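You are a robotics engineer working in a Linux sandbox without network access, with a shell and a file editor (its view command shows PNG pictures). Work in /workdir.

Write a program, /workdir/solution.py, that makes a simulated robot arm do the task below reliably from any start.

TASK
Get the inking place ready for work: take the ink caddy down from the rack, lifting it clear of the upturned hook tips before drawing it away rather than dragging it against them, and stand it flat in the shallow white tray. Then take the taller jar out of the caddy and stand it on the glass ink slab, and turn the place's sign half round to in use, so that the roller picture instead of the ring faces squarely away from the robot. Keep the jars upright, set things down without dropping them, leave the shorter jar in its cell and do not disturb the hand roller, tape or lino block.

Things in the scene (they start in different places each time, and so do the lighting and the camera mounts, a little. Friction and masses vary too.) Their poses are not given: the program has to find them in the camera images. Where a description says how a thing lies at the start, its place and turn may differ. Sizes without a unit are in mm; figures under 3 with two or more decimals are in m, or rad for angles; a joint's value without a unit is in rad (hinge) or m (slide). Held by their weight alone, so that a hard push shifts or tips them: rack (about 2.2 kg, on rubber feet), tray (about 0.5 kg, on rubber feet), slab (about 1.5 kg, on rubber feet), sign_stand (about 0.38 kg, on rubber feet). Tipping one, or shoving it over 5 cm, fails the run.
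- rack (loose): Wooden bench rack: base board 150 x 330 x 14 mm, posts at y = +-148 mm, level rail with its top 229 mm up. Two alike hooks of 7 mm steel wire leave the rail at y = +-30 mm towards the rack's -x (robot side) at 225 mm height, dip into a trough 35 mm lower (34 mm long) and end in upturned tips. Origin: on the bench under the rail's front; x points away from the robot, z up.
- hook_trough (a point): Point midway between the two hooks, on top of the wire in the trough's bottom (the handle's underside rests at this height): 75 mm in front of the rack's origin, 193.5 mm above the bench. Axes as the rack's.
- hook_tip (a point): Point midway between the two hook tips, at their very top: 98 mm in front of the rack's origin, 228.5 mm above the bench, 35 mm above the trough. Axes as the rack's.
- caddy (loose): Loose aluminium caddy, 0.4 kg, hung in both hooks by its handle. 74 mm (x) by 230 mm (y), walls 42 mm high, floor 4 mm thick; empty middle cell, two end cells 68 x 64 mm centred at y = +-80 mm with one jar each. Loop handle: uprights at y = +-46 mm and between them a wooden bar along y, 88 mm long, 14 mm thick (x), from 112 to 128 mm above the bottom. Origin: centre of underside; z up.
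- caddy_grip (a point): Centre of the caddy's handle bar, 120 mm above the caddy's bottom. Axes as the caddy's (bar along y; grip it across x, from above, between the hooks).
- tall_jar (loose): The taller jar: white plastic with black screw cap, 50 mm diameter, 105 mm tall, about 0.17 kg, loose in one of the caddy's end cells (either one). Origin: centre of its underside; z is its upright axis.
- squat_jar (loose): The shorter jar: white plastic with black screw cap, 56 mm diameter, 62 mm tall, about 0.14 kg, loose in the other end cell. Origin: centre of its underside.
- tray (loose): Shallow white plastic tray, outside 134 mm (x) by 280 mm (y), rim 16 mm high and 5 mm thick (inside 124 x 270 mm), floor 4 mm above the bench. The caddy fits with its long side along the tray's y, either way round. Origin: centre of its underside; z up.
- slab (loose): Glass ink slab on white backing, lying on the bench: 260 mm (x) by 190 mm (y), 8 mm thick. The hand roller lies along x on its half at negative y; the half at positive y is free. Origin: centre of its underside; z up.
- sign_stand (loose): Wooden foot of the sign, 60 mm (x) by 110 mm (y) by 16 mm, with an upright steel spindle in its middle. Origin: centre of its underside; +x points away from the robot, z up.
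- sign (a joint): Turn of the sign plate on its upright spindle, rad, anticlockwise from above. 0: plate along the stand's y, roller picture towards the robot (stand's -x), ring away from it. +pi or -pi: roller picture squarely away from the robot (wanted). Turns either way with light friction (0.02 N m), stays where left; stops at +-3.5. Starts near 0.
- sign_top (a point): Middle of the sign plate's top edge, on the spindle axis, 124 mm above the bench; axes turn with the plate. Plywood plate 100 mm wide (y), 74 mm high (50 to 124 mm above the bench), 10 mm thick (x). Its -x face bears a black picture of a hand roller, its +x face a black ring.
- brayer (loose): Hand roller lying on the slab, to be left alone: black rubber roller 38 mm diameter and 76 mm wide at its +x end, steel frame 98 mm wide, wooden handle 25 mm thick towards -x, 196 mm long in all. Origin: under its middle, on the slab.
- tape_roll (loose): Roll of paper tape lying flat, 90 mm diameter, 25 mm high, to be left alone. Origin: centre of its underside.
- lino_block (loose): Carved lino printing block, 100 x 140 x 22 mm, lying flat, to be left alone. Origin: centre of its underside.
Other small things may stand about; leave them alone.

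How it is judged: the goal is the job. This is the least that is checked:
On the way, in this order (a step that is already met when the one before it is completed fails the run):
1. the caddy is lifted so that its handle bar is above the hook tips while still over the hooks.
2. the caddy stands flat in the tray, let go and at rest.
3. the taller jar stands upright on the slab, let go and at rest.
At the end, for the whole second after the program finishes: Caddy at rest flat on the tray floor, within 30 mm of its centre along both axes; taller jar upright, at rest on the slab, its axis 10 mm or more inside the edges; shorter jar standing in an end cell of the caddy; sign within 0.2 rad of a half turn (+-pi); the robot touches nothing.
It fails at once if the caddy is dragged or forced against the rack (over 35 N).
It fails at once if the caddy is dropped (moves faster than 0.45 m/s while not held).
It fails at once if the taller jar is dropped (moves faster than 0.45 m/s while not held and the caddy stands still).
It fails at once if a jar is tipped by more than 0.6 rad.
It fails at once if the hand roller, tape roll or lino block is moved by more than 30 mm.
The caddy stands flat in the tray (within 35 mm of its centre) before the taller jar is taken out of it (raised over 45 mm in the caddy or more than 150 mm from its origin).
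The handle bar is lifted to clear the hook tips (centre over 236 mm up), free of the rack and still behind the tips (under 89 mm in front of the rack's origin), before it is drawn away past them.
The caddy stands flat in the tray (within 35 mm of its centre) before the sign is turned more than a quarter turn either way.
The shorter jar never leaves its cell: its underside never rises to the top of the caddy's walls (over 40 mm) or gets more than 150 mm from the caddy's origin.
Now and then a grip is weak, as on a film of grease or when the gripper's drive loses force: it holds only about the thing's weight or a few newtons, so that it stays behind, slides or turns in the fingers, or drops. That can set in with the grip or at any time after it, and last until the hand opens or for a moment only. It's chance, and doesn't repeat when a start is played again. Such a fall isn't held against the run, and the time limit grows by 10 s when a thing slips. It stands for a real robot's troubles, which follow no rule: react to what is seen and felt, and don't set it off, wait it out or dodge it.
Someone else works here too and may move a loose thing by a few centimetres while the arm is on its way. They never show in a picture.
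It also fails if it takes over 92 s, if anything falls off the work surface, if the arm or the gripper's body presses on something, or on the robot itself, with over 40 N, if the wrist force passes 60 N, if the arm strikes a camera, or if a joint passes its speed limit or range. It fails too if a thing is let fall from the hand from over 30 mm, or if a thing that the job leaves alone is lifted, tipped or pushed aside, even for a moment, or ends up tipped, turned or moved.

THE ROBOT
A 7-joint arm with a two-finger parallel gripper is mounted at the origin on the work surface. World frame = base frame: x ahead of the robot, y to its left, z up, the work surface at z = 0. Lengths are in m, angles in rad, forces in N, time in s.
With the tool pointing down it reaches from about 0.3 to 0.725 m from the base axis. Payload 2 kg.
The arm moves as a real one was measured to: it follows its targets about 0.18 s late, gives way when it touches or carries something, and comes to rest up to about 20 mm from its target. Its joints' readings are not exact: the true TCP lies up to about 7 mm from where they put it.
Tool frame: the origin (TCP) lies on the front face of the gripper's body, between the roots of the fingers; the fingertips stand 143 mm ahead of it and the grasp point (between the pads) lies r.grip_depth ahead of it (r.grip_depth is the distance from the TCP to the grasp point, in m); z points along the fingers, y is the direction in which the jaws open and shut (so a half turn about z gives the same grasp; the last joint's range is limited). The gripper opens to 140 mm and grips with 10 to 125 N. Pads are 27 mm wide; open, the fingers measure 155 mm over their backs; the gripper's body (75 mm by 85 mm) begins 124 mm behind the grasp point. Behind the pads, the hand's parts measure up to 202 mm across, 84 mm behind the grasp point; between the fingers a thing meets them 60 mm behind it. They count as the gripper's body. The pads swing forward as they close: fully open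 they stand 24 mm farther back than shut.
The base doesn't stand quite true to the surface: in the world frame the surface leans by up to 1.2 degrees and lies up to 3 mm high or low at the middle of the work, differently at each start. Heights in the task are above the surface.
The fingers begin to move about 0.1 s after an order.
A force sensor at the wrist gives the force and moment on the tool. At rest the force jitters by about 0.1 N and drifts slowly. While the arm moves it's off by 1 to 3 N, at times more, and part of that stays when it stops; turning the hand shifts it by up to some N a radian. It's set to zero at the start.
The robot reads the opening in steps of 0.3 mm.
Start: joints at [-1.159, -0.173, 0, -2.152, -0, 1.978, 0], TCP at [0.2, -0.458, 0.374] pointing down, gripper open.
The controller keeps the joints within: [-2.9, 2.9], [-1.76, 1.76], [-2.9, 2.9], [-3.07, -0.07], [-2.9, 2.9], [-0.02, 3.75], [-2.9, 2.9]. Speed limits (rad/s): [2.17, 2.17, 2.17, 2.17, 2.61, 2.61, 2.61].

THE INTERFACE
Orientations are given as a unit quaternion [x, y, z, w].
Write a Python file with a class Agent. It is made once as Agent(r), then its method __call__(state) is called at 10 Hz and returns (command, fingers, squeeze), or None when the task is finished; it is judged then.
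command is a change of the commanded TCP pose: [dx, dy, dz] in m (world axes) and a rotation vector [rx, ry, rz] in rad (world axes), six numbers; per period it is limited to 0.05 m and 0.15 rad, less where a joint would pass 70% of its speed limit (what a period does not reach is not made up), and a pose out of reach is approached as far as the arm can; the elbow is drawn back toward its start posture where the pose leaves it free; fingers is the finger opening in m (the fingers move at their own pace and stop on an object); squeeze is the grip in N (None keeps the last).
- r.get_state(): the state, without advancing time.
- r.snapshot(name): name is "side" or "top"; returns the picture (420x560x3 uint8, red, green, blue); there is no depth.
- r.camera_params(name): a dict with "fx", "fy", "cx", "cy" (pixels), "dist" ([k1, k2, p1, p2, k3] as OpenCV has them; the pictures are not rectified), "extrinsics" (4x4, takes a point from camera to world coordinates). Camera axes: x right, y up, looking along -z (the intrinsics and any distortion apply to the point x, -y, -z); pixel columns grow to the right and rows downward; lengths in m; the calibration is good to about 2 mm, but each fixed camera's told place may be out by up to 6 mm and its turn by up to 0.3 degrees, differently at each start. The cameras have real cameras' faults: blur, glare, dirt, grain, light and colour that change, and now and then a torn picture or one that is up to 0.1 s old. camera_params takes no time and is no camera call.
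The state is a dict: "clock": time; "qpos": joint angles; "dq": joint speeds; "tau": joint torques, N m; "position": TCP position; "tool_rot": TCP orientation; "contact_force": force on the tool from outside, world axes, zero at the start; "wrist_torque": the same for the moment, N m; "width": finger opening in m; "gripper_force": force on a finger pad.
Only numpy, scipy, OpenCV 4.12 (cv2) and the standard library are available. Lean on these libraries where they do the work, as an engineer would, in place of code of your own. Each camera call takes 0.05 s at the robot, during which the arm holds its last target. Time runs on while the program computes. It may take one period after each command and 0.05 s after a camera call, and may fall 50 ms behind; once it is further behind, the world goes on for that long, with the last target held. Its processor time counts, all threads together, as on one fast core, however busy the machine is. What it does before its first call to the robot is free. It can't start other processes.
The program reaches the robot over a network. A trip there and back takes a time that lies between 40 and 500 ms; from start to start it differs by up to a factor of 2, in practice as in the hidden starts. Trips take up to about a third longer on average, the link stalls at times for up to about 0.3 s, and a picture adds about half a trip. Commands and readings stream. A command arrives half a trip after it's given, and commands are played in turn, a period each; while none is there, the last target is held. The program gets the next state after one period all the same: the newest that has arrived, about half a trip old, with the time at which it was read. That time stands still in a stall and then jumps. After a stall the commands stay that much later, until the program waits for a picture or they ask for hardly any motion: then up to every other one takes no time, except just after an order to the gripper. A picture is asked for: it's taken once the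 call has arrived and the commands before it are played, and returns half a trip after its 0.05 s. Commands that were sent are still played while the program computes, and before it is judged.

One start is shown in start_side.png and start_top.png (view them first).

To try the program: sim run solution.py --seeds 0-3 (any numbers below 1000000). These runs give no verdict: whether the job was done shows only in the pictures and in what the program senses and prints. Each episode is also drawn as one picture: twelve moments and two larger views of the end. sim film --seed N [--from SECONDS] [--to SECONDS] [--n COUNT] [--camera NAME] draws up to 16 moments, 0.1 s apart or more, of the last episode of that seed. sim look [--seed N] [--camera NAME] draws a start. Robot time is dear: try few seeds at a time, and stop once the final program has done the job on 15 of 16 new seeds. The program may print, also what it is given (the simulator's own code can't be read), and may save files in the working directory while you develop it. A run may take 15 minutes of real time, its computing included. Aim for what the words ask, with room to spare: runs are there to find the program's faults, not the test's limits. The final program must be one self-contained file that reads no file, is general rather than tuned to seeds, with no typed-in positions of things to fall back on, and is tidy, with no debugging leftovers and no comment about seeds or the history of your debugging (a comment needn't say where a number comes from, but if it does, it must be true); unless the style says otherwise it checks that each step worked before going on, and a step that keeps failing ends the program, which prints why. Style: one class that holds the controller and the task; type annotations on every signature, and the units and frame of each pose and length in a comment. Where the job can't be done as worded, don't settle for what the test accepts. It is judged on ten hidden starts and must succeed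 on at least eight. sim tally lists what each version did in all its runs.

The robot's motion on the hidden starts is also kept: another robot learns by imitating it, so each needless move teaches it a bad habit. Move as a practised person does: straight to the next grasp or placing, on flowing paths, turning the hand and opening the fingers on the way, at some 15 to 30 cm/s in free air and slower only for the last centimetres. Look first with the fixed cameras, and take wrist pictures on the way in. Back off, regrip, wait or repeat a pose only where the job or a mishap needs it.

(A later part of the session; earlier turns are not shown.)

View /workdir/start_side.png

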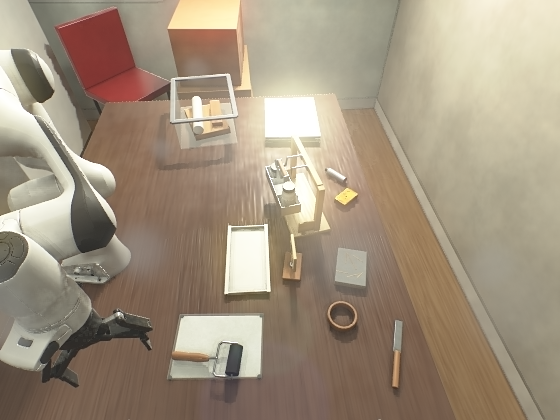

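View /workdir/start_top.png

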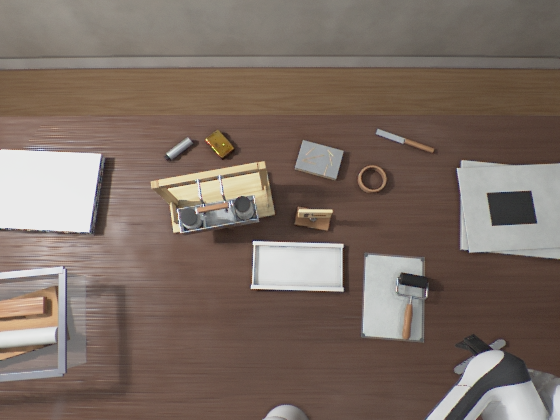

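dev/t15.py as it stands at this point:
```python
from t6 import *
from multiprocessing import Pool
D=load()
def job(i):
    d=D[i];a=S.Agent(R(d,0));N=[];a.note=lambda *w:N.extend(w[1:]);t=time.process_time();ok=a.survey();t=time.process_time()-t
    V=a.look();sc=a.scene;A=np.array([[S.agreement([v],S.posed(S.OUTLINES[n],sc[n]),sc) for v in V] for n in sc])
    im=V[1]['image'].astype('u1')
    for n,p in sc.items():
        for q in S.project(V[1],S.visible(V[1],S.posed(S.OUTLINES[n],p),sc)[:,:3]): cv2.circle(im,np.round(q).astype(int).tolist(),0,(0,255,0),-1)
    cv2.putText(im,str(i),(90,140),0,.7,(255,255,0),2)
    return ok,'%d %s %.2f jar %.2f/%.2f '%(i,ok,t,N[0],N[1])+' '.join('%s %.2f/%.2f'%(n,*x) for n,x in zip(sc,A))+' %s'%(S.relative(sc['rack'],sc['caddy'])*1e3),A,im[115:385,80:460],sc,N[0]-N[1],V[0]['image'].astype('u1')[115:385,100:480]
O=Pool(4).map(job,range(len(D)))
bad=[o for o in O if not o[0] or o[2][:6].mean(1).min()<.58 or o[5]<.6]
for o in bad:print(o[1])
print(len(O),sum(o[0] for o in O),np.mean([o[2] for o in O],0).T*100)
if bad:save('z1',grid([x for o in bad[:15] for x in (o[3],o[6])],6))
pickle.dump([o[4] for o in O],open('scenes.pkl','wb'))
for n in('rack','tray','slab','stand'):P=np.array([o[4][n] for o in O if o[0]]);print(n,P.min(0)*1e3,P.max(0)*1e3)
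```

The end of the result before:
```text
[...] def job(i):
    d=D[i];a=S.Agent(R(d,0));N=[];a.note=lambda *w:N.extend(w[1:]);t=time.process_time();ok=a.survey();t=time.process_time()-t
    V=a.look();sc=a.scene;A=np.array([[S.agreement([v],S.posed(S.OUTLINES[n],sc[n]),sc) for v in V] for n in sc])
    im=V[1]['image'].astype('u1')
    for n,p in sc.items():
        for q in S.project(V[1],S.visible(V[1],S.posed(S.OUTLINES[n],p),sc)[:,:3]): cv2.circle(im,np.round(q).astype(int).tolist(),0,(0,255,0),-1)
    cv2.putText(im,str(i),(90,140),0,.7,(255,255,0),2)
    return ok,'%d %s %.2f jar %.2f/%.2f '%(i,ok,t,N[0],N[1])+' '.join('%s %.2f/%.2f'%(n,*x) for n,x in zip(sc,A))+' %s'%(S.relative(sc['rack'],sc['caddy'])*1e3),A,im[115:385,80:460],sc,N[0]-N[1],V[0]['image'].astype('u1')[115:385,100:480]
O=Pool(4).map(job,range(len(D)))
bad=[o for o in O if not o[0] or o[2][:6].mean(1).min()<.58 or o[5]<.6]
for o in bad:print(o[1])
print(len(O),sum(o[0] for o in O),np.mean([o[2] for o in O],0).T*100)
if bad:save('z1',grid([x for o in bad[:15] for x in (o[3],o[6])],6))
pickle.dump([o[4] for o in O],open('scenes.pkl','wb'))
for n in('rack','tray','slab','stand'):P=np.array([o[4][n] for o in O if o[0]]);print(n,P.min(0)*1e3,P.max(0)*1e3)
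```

```bash
cd /workdir/dev && sed -i 's/N=\[\];a.note=lambda \*w:N.extend(w\[1:\]);/N=[1,0];/' t15.py && OMP_NUM_THREADS=1 python3 t15.py && cd .. && sim run solution.py --seeds 20-23
```

```text
4 True 0.76 jar 1.00/0.00 tray 0.90/0.92 slab 0.91/0.82 rack 0.52/0.75 sign 0.83/0.79 stand 0.78/0.83 caddy 0.24/0.83 tall 0.49/0.73 squat 0.67/0.75 [-74.4   0.5  81.5  -5.5]
11 True 0.74 jar 1.00/0.00 tray 0.92/0.93 slab 0.87/0.84 rack 0.43/0.87 sign 0.66/0.82 stand 0.32/0.83 caddy 0.35/0.84 tall 0.76/0.73 squat 0.31/0.54 [-78.    4.2  81.5  -0.4]
18 True 0.75 jar 1.00/0.00 tray 0.92/0.92 slab 0.85/0.86 rack 0.41/0.76 sign 0.86/0.82 stand 0.83/0.84 caddy 0.29/0.63 tall 0.39/0.63 squat 0.58/0.70 [-73.2  -2.4  81.5 -12.2]
22 True 0.90 jar 1.00/0.00 tray 0.64/0.92 slab 0.89/0.90 rack 0.68/0.89 sign 0.83/0.78 stand 0.54/0.86 caddy 0.22/0.76 tall 0.76/0.75 squat 0.21/0.46 [-76.9  -1.9  81.5   2.6]
56 True 0.81 jar 1.00/0.00 tray 0.92/0.93 slab 0.87/0.84 rack 0.44/0.53 sign 0.64/0.73 stand 0.38/0.83 caddy 0.37/0.61 tall 0.76/0.74 squat 0.29/0.49 [-78.2   4.9  81.5   1.8]
57 True 0.86 jar 1.00/0.00 tray 0.92/0.93 slab 0.87/0.84 rack 0.47/0.49 sign 0.63/0.73 stand 0.39/0.83 caddy 0.39/0.59 tall 0.76/0.73 squat 0.27/0.50 [-78.    5.1  81.5  -0.3]
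58 58 [[89.2 88.6 72.2 80.8 76.8 62.8 59.8 48.3]
 [92.1 84.1 80.6 78.4 81.9 79.3 67.3 63.1]]
rack [ 548.5  158.7   -0.  -113.3] [697.  416.8   0.  199.8]
tray [ 383.6  -85.1    0.  -118. ] [562.5 187.    0.  121.2]
slab [ 376.3 -417.5    0.  -112.5] [ 626.8 -149.9    0.   120.3]
stand [ 545.4 -226.6   -0.  -522.4] [709.3  64.5   0.  575.9]
seed 20: ran (32.12 s, 0.65 s of it while the program computed)
  peaks (forces smoothed over 0.04 s; joint_speed as a share of its limit): {'wrist_N': 10.34, 'joint_speed': 0.49}; upsets: ['tray was moved 26 mm at 3.3 s']
  printed:
    Done: caddy at (-1, -2) mm in the tray, tall jar at (-22, 51) mm on the slab, sign at 3.11 rad.
seed 21: ran (31.92 s, 0.76 s of it while the program computed)
  peaks (forces smoothed over 0.04 s; joint_speed as a share of its limit): {'wrist_N': 14.63, 'joint_speed': 0.5}
  printed:
    Done: caddy at (-0, -1) mm in the tray, tall jar at (-26, 52) mm on the slab, sign at 3.12 rad.
seed 22: ran (31.0 s, 0.65 s of it while the program computed)
  peaks (forces smoothed over 0.04 s; joint_speed as a share of its limit): {'wrist_N': 12.98, 'joint_speed': 0.49}
  printed:
    Done: caddy at (-5, 1) mm in the tray, tall jar at (-27, 45) mm on the slab, sign at 3.11 rad.
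seed 23: ran (31.34 s, 0.63 s of it while the program computed)
  peaks (forces smoothed over 0.04 s; joint_speed as a share of its limit): {'wrist_N': 12.85, 'joint_speed': 0.49}; upsets: ['tray was moved 27 mm at 3.0 s']
  printed:
    Done: caddy at (1, -3) mm in the tray, tall jar at (-25, 44) mm on the slab, sign at 3.12 rad.
seed 20 drawn, picture: /workdir/pics/film_86_20.png
seed 21 drawn, picture: /workdir/pics/film_86_21.png
seed 22 drawn, picture: /workdir/pics/film_86_22.png
seed 23 drawn, picture: /workdir/pics/film_86_23.png
4 run
```

View /workdir/pics/film_86_20.png

```bash
cd /workdir && sim run solution.py --seeds 24-29
```

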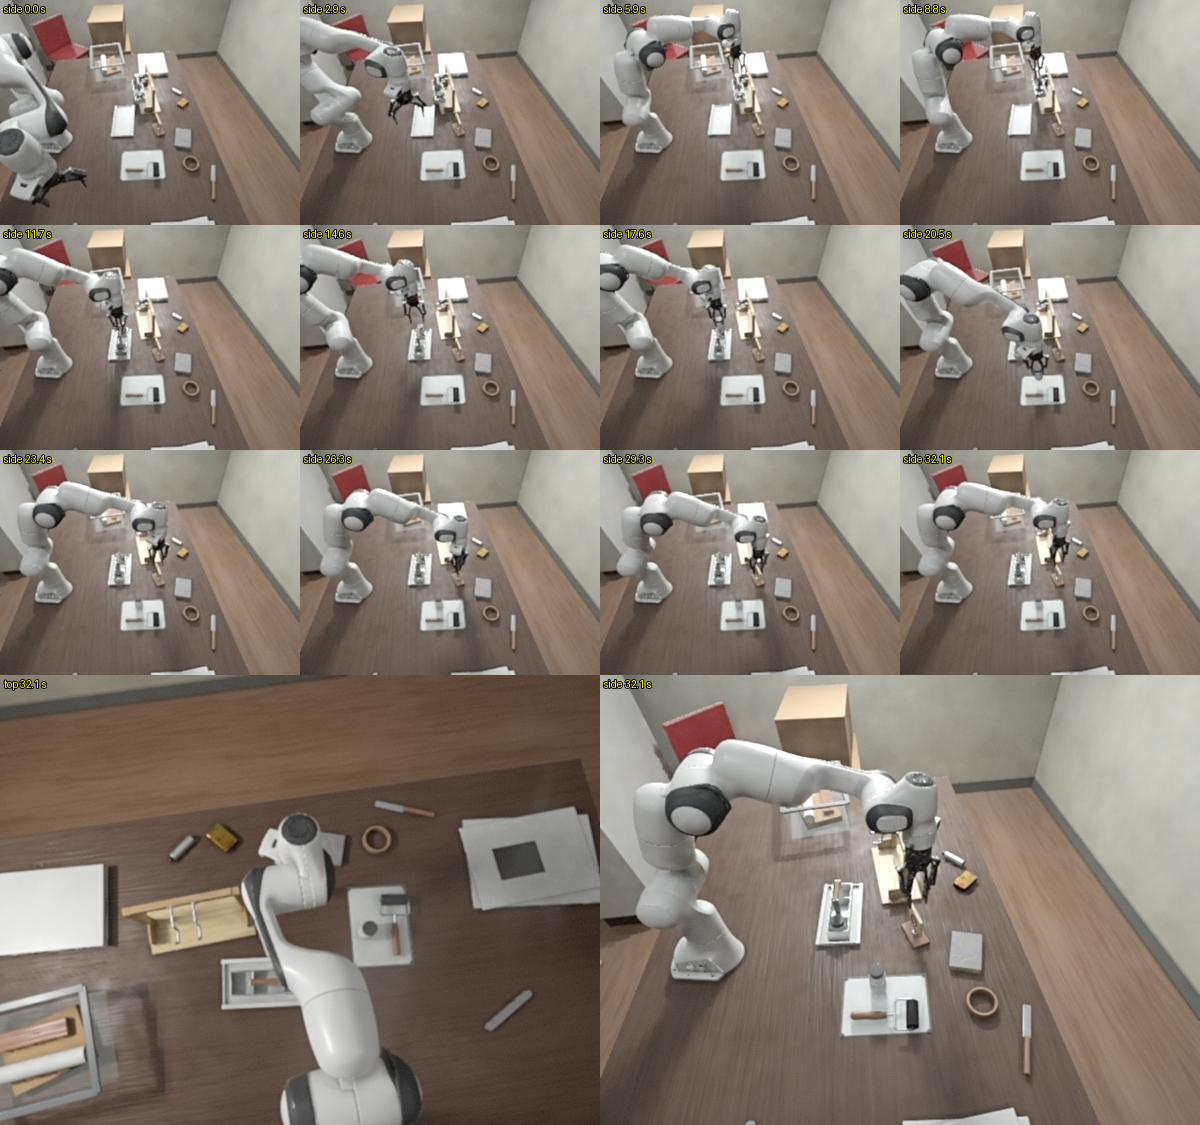

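```text
seed 24: ran (31.15 s, 0.63 s of it while the program computed)
  peaks (forces smoothed over 0.04 s; joint_speed as a share of its limit): {'wrist_N': 9.58, 'joint_speed': 0.5}; upsets: ['tray was moved 35 mm at 2.9 s']
  printed:
    Done: caddy at (-3, -4) mm in the tray, tall jar at (-24, 48) mm on the slab, sign at 3.10 rad.
seed 25: ran (30.19 s, 0.72 s of it while the program computed)
  peaks (forces smoothed over 0.04 s; joint_speed as a share of its limit): {'wrist_N': 8.41, 'joint_speed': 0.5}
  printed:
    Done: caddy at (-4, -1) mm in the tray, tall jar at (-25, 51) mm on the slab, sign at 3.11 rad.
seed 26: ran (29.15 s, 0.69 s of it while the program computed)
  peaks (forces smoothed over 0.04 s; joint_speed as a share of its limit): {'wrist_N': 13.18, 'joint_speed': 0.5}
  printed:
    Done: caddy at (-3, -2) mm in the tray, tall jar at (-25, 48) mm on the slab, sign at 3.12 rad.
seed 27: ran (31.89 s, 0.69 s of it while the program computed)
  peaks (forces smoothed over 0.04 s; joint_speed as a share of its limit): {'wrist_N': 9.31, 'joint_speed': 0.49}; upsets: ['tray was moved 32 mm at 2.6 s']
  printed:
    Done: caddy at (1, -4) mm in the tray, tall jar at (-25, 49) mm on the slab, sign at 3.12 rad.
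seed 28: ran (32.37 s, 0.74 s of it while the program computed)
  peaks (forces smoothed over 0.04 s; joint_speed as a share of its limit): {'wrist_N': 15.54, 'joint_speed': 0.49}
  printed:
    Done: caddy at (-2, -3) mm in the tray, tall jar at (-26, 47) mm on the slab, sign at 3.10 rad.
seed 29: ran (30.52 s, 0.72 s of it while the program computed)
  peaks (forces smoothed over 0.04 s; joint_speed as a share of its limit): {'wrist_N': 14.13, 'joint_speed': 0.5}
  printed:
    Done: caddy at (2, 2) mm in the tray, tall jar at (-24, 47) mm on the slab, sign at 3.11 rad.
seed 24 drawn, picture: /workdir/pics/film_92_24.png
seed 25 drawn, picture: /workdir/pics/film_92_25.png
seed 26 drawn, picture: /workdir/pics/film_92_26.png
seed 27 drawn, picture: /workdir/pics/film_92_27.png
seed 28 drawn, picture: /workdir/pics/film_92_28.png
seed 29 drawn, picture: /workdir/pics/film_92_29.png
6 run
```

```bash
cd /workdir && sim run solution.py --seeds 30-35; sim tally | tail -3
```

```text
seed 30: ran (31.09 s, 0.73 s of it while the program computed)
  peaks (forces smoothed over 0.04 s; joint_speed as a share of its limit): {'wrist_N': 13.28, 'joint_speed': 0.5}
  printed:
    Done: caddy at (-1, -1) mm in the tray, tall jar at (-22, 46) mm on the slab, sign at 3.11 rad.
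seed 31: ran (31.72 s, 0.72 s of it while the program computed)
  peaks (forces smoothed over 0.04 s; joint_speed as a share of its limit): {'wrist_N': 10.39, 'joint_speed': 0.49}; upsets: ['tray was moved 18 mm at 9.9 s']
  printed:
    Done: caddy at (-2, -5) mm in the tray, tall jar at (-25, 46) mm on the slab, sign at 3.12 rad.
seed 32: ran (32.15 s, 0.75 s of it while the program computed)
  peaks (forces smoothed over 0.04 s; joint_speed as a share of its limit): {'wrist_N': 15.73, 'joint_speed': 0.49}
  printed:
    Done: caddy at (-2, -3) mm in the tray, tall jar at (-29, 49) mm on the slab, sign at 3.12 rad.
seed 33: ran (34.98 s, 0.6 s of it while the program computed)
  peaks (forces smoothed over 0.04 s; joint_speed as a share of its limit): {'wrist_N': 14.89, 'joint_speed': 0.5}; upsets: ['tray was moved 18 mm at 9.1 s']
  printed:
    The tall jar slid down in the fingers; carrying it by its cap.
    The tall jar slipped out of the fingers; looking for it.
    A try to stand the tall jar on the slab did not work.
    Done: caddy at (-5, -1) mm in the tray, tall jar at (-27, 48) mm on the slab, sign at 3.13 rad.
seed 34: ran (32.42 s, 0.7 s of it while the program computed)
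  peaks (forces smoothed over 0.04 s; joint_speed as a share of its limit): {'wrist_N': 12.33, 'joint_speed': 0.49}
  printed:
    Done: caddy at (-1, 1) mm in the tray, tall jar at (-25, 51) mm on the slab, sign at 3.12 rad.
seed 35: ran (30.94 s, 0.66 s of it while the program computed)
  peaks (forces smoothed over 0.04 s; joint_speed as a share of its limit): {'wrist_N': 8.88, 'joint_speed': 0.5}; upsets: ['tray was moved 22 mm at 2.3 s']
  printed:
    Done: caddy at (2, -3) mm in the tray, tall jar at (-24, 48) mm on the slab, sign at 3.14 rad.
seed 30 drawn, picture: /workdir/pics/film_98_30.png
seed 31 drawn, picture: /workdir/pics/film_98_31.png
seed 32 drawn, picture: /workdir/pics/film_98_32.png
seed 33 drawn, picture: /workdir/pics/film_98_33.png
seed 34 drawn, picture: /workdir/pics/film_98_34.png
seed 35 drawn, picture: /workdir/pics/film_98_35.png
6 run
version 11, dev/fault_slide.py: 1 runs, on seeds 15; peak wrist force 16 N, highest fall 2 mm, largest shift of a thing to be left alone 0 mm
version 12, dev/fault_drop.py: 1 runs, on seeds 18; peak wrist force 13 N, highest fall 2 mm, largest shift of a thing to be left alone 0 mm
version 13, solution.py as it stands: 16 runs, on seeds 20-35; peak wrist force 16 N, highest fall 2 mm, largest shift of a thing to be left alone 0 mm
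```

```bash
cd /workdir && python3 - <<'E'
import cv2,glob,numpy as np
T=[]
for s in range(20,36):
    f=[x for x in glob.glob(f'pics/film_*_{s}.png') if x.split('_')[1] in('86','92','98')][0]
    im=cv2.imread(f)[830:1080,770:1020]; im=cv2.resize(im,(400,400),interpolation=cv2.INTER_CUBIC)
    cv2.putText(im,str(s),(5,25),0,.8,(0,255,255),2);T.append(im)
cv2.imwrite('pics/ends.png',np.vstack([np.hstack(T[i:i+4]) for i in range(0,16,4)]))
E
sim film --seed 33 --from 16.5 --to 24 --n 16 --camera side
```

View /workdir/pics/ends.png

```text
picture: /workdir/pics/part_1_33.png
```

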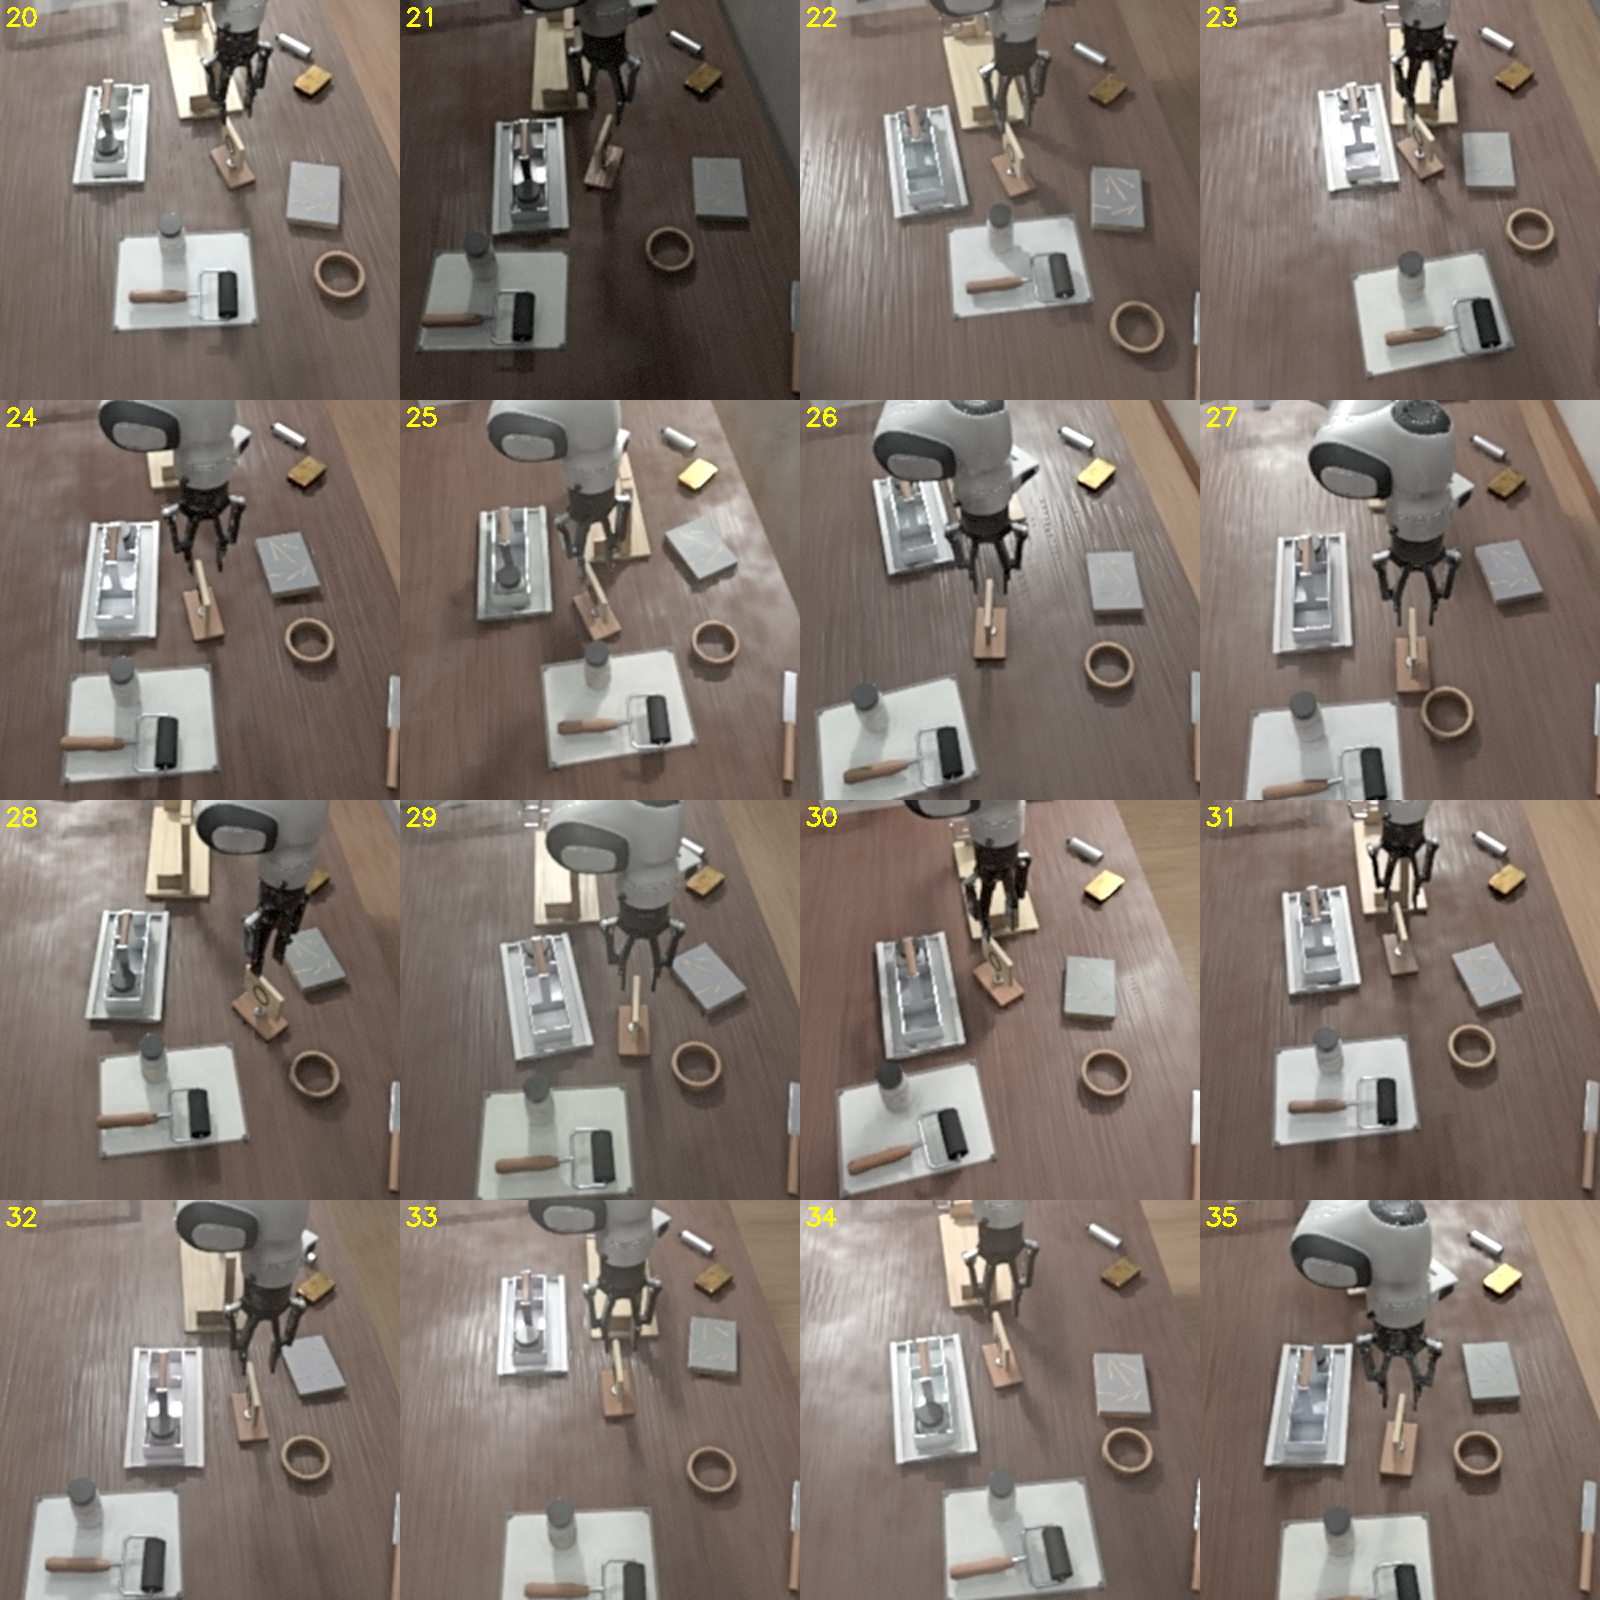

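View /workdir/pics/film_92_28.png

View /workdir/pics/part_1_33.png

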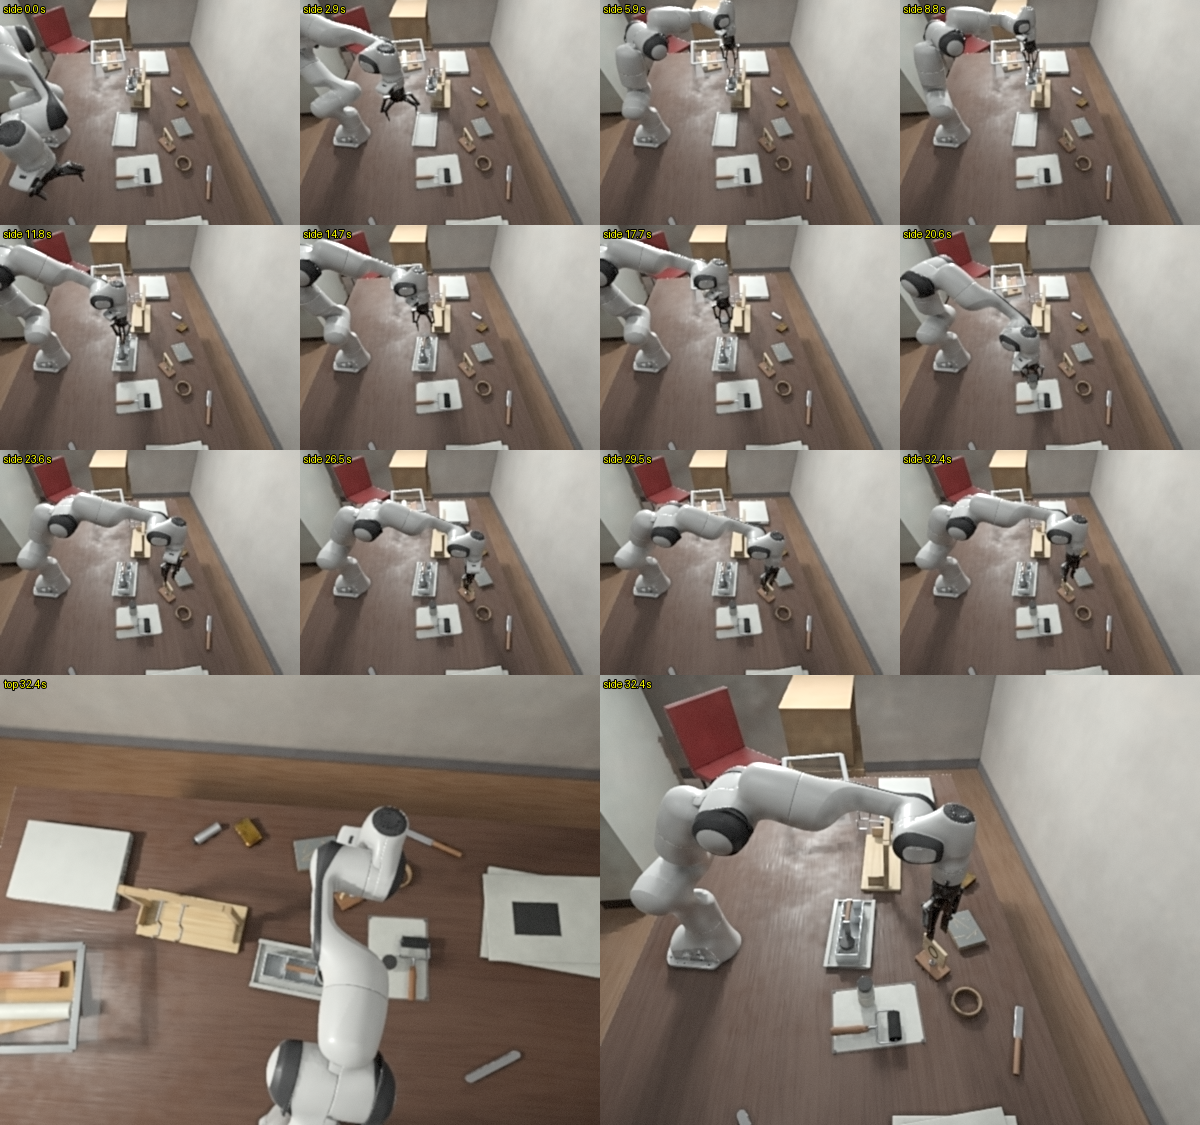

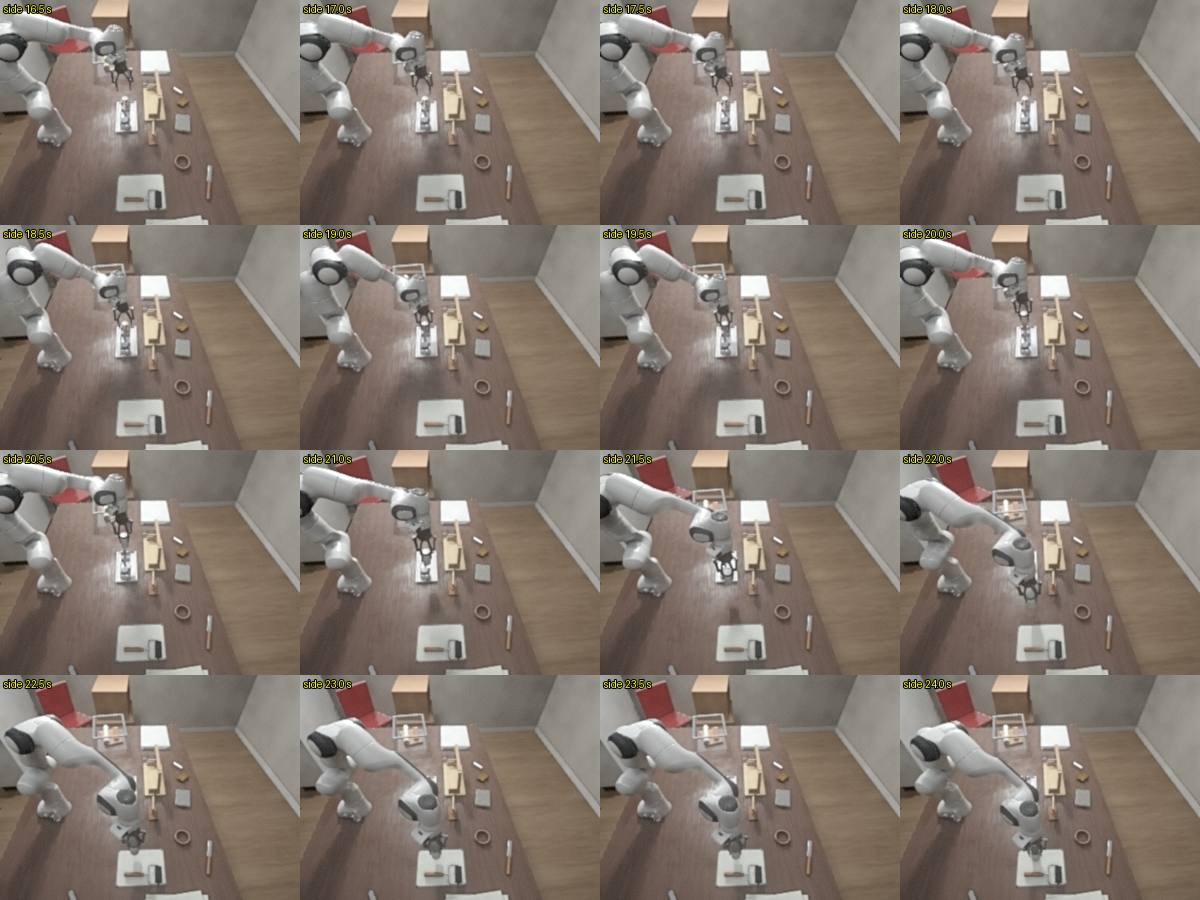

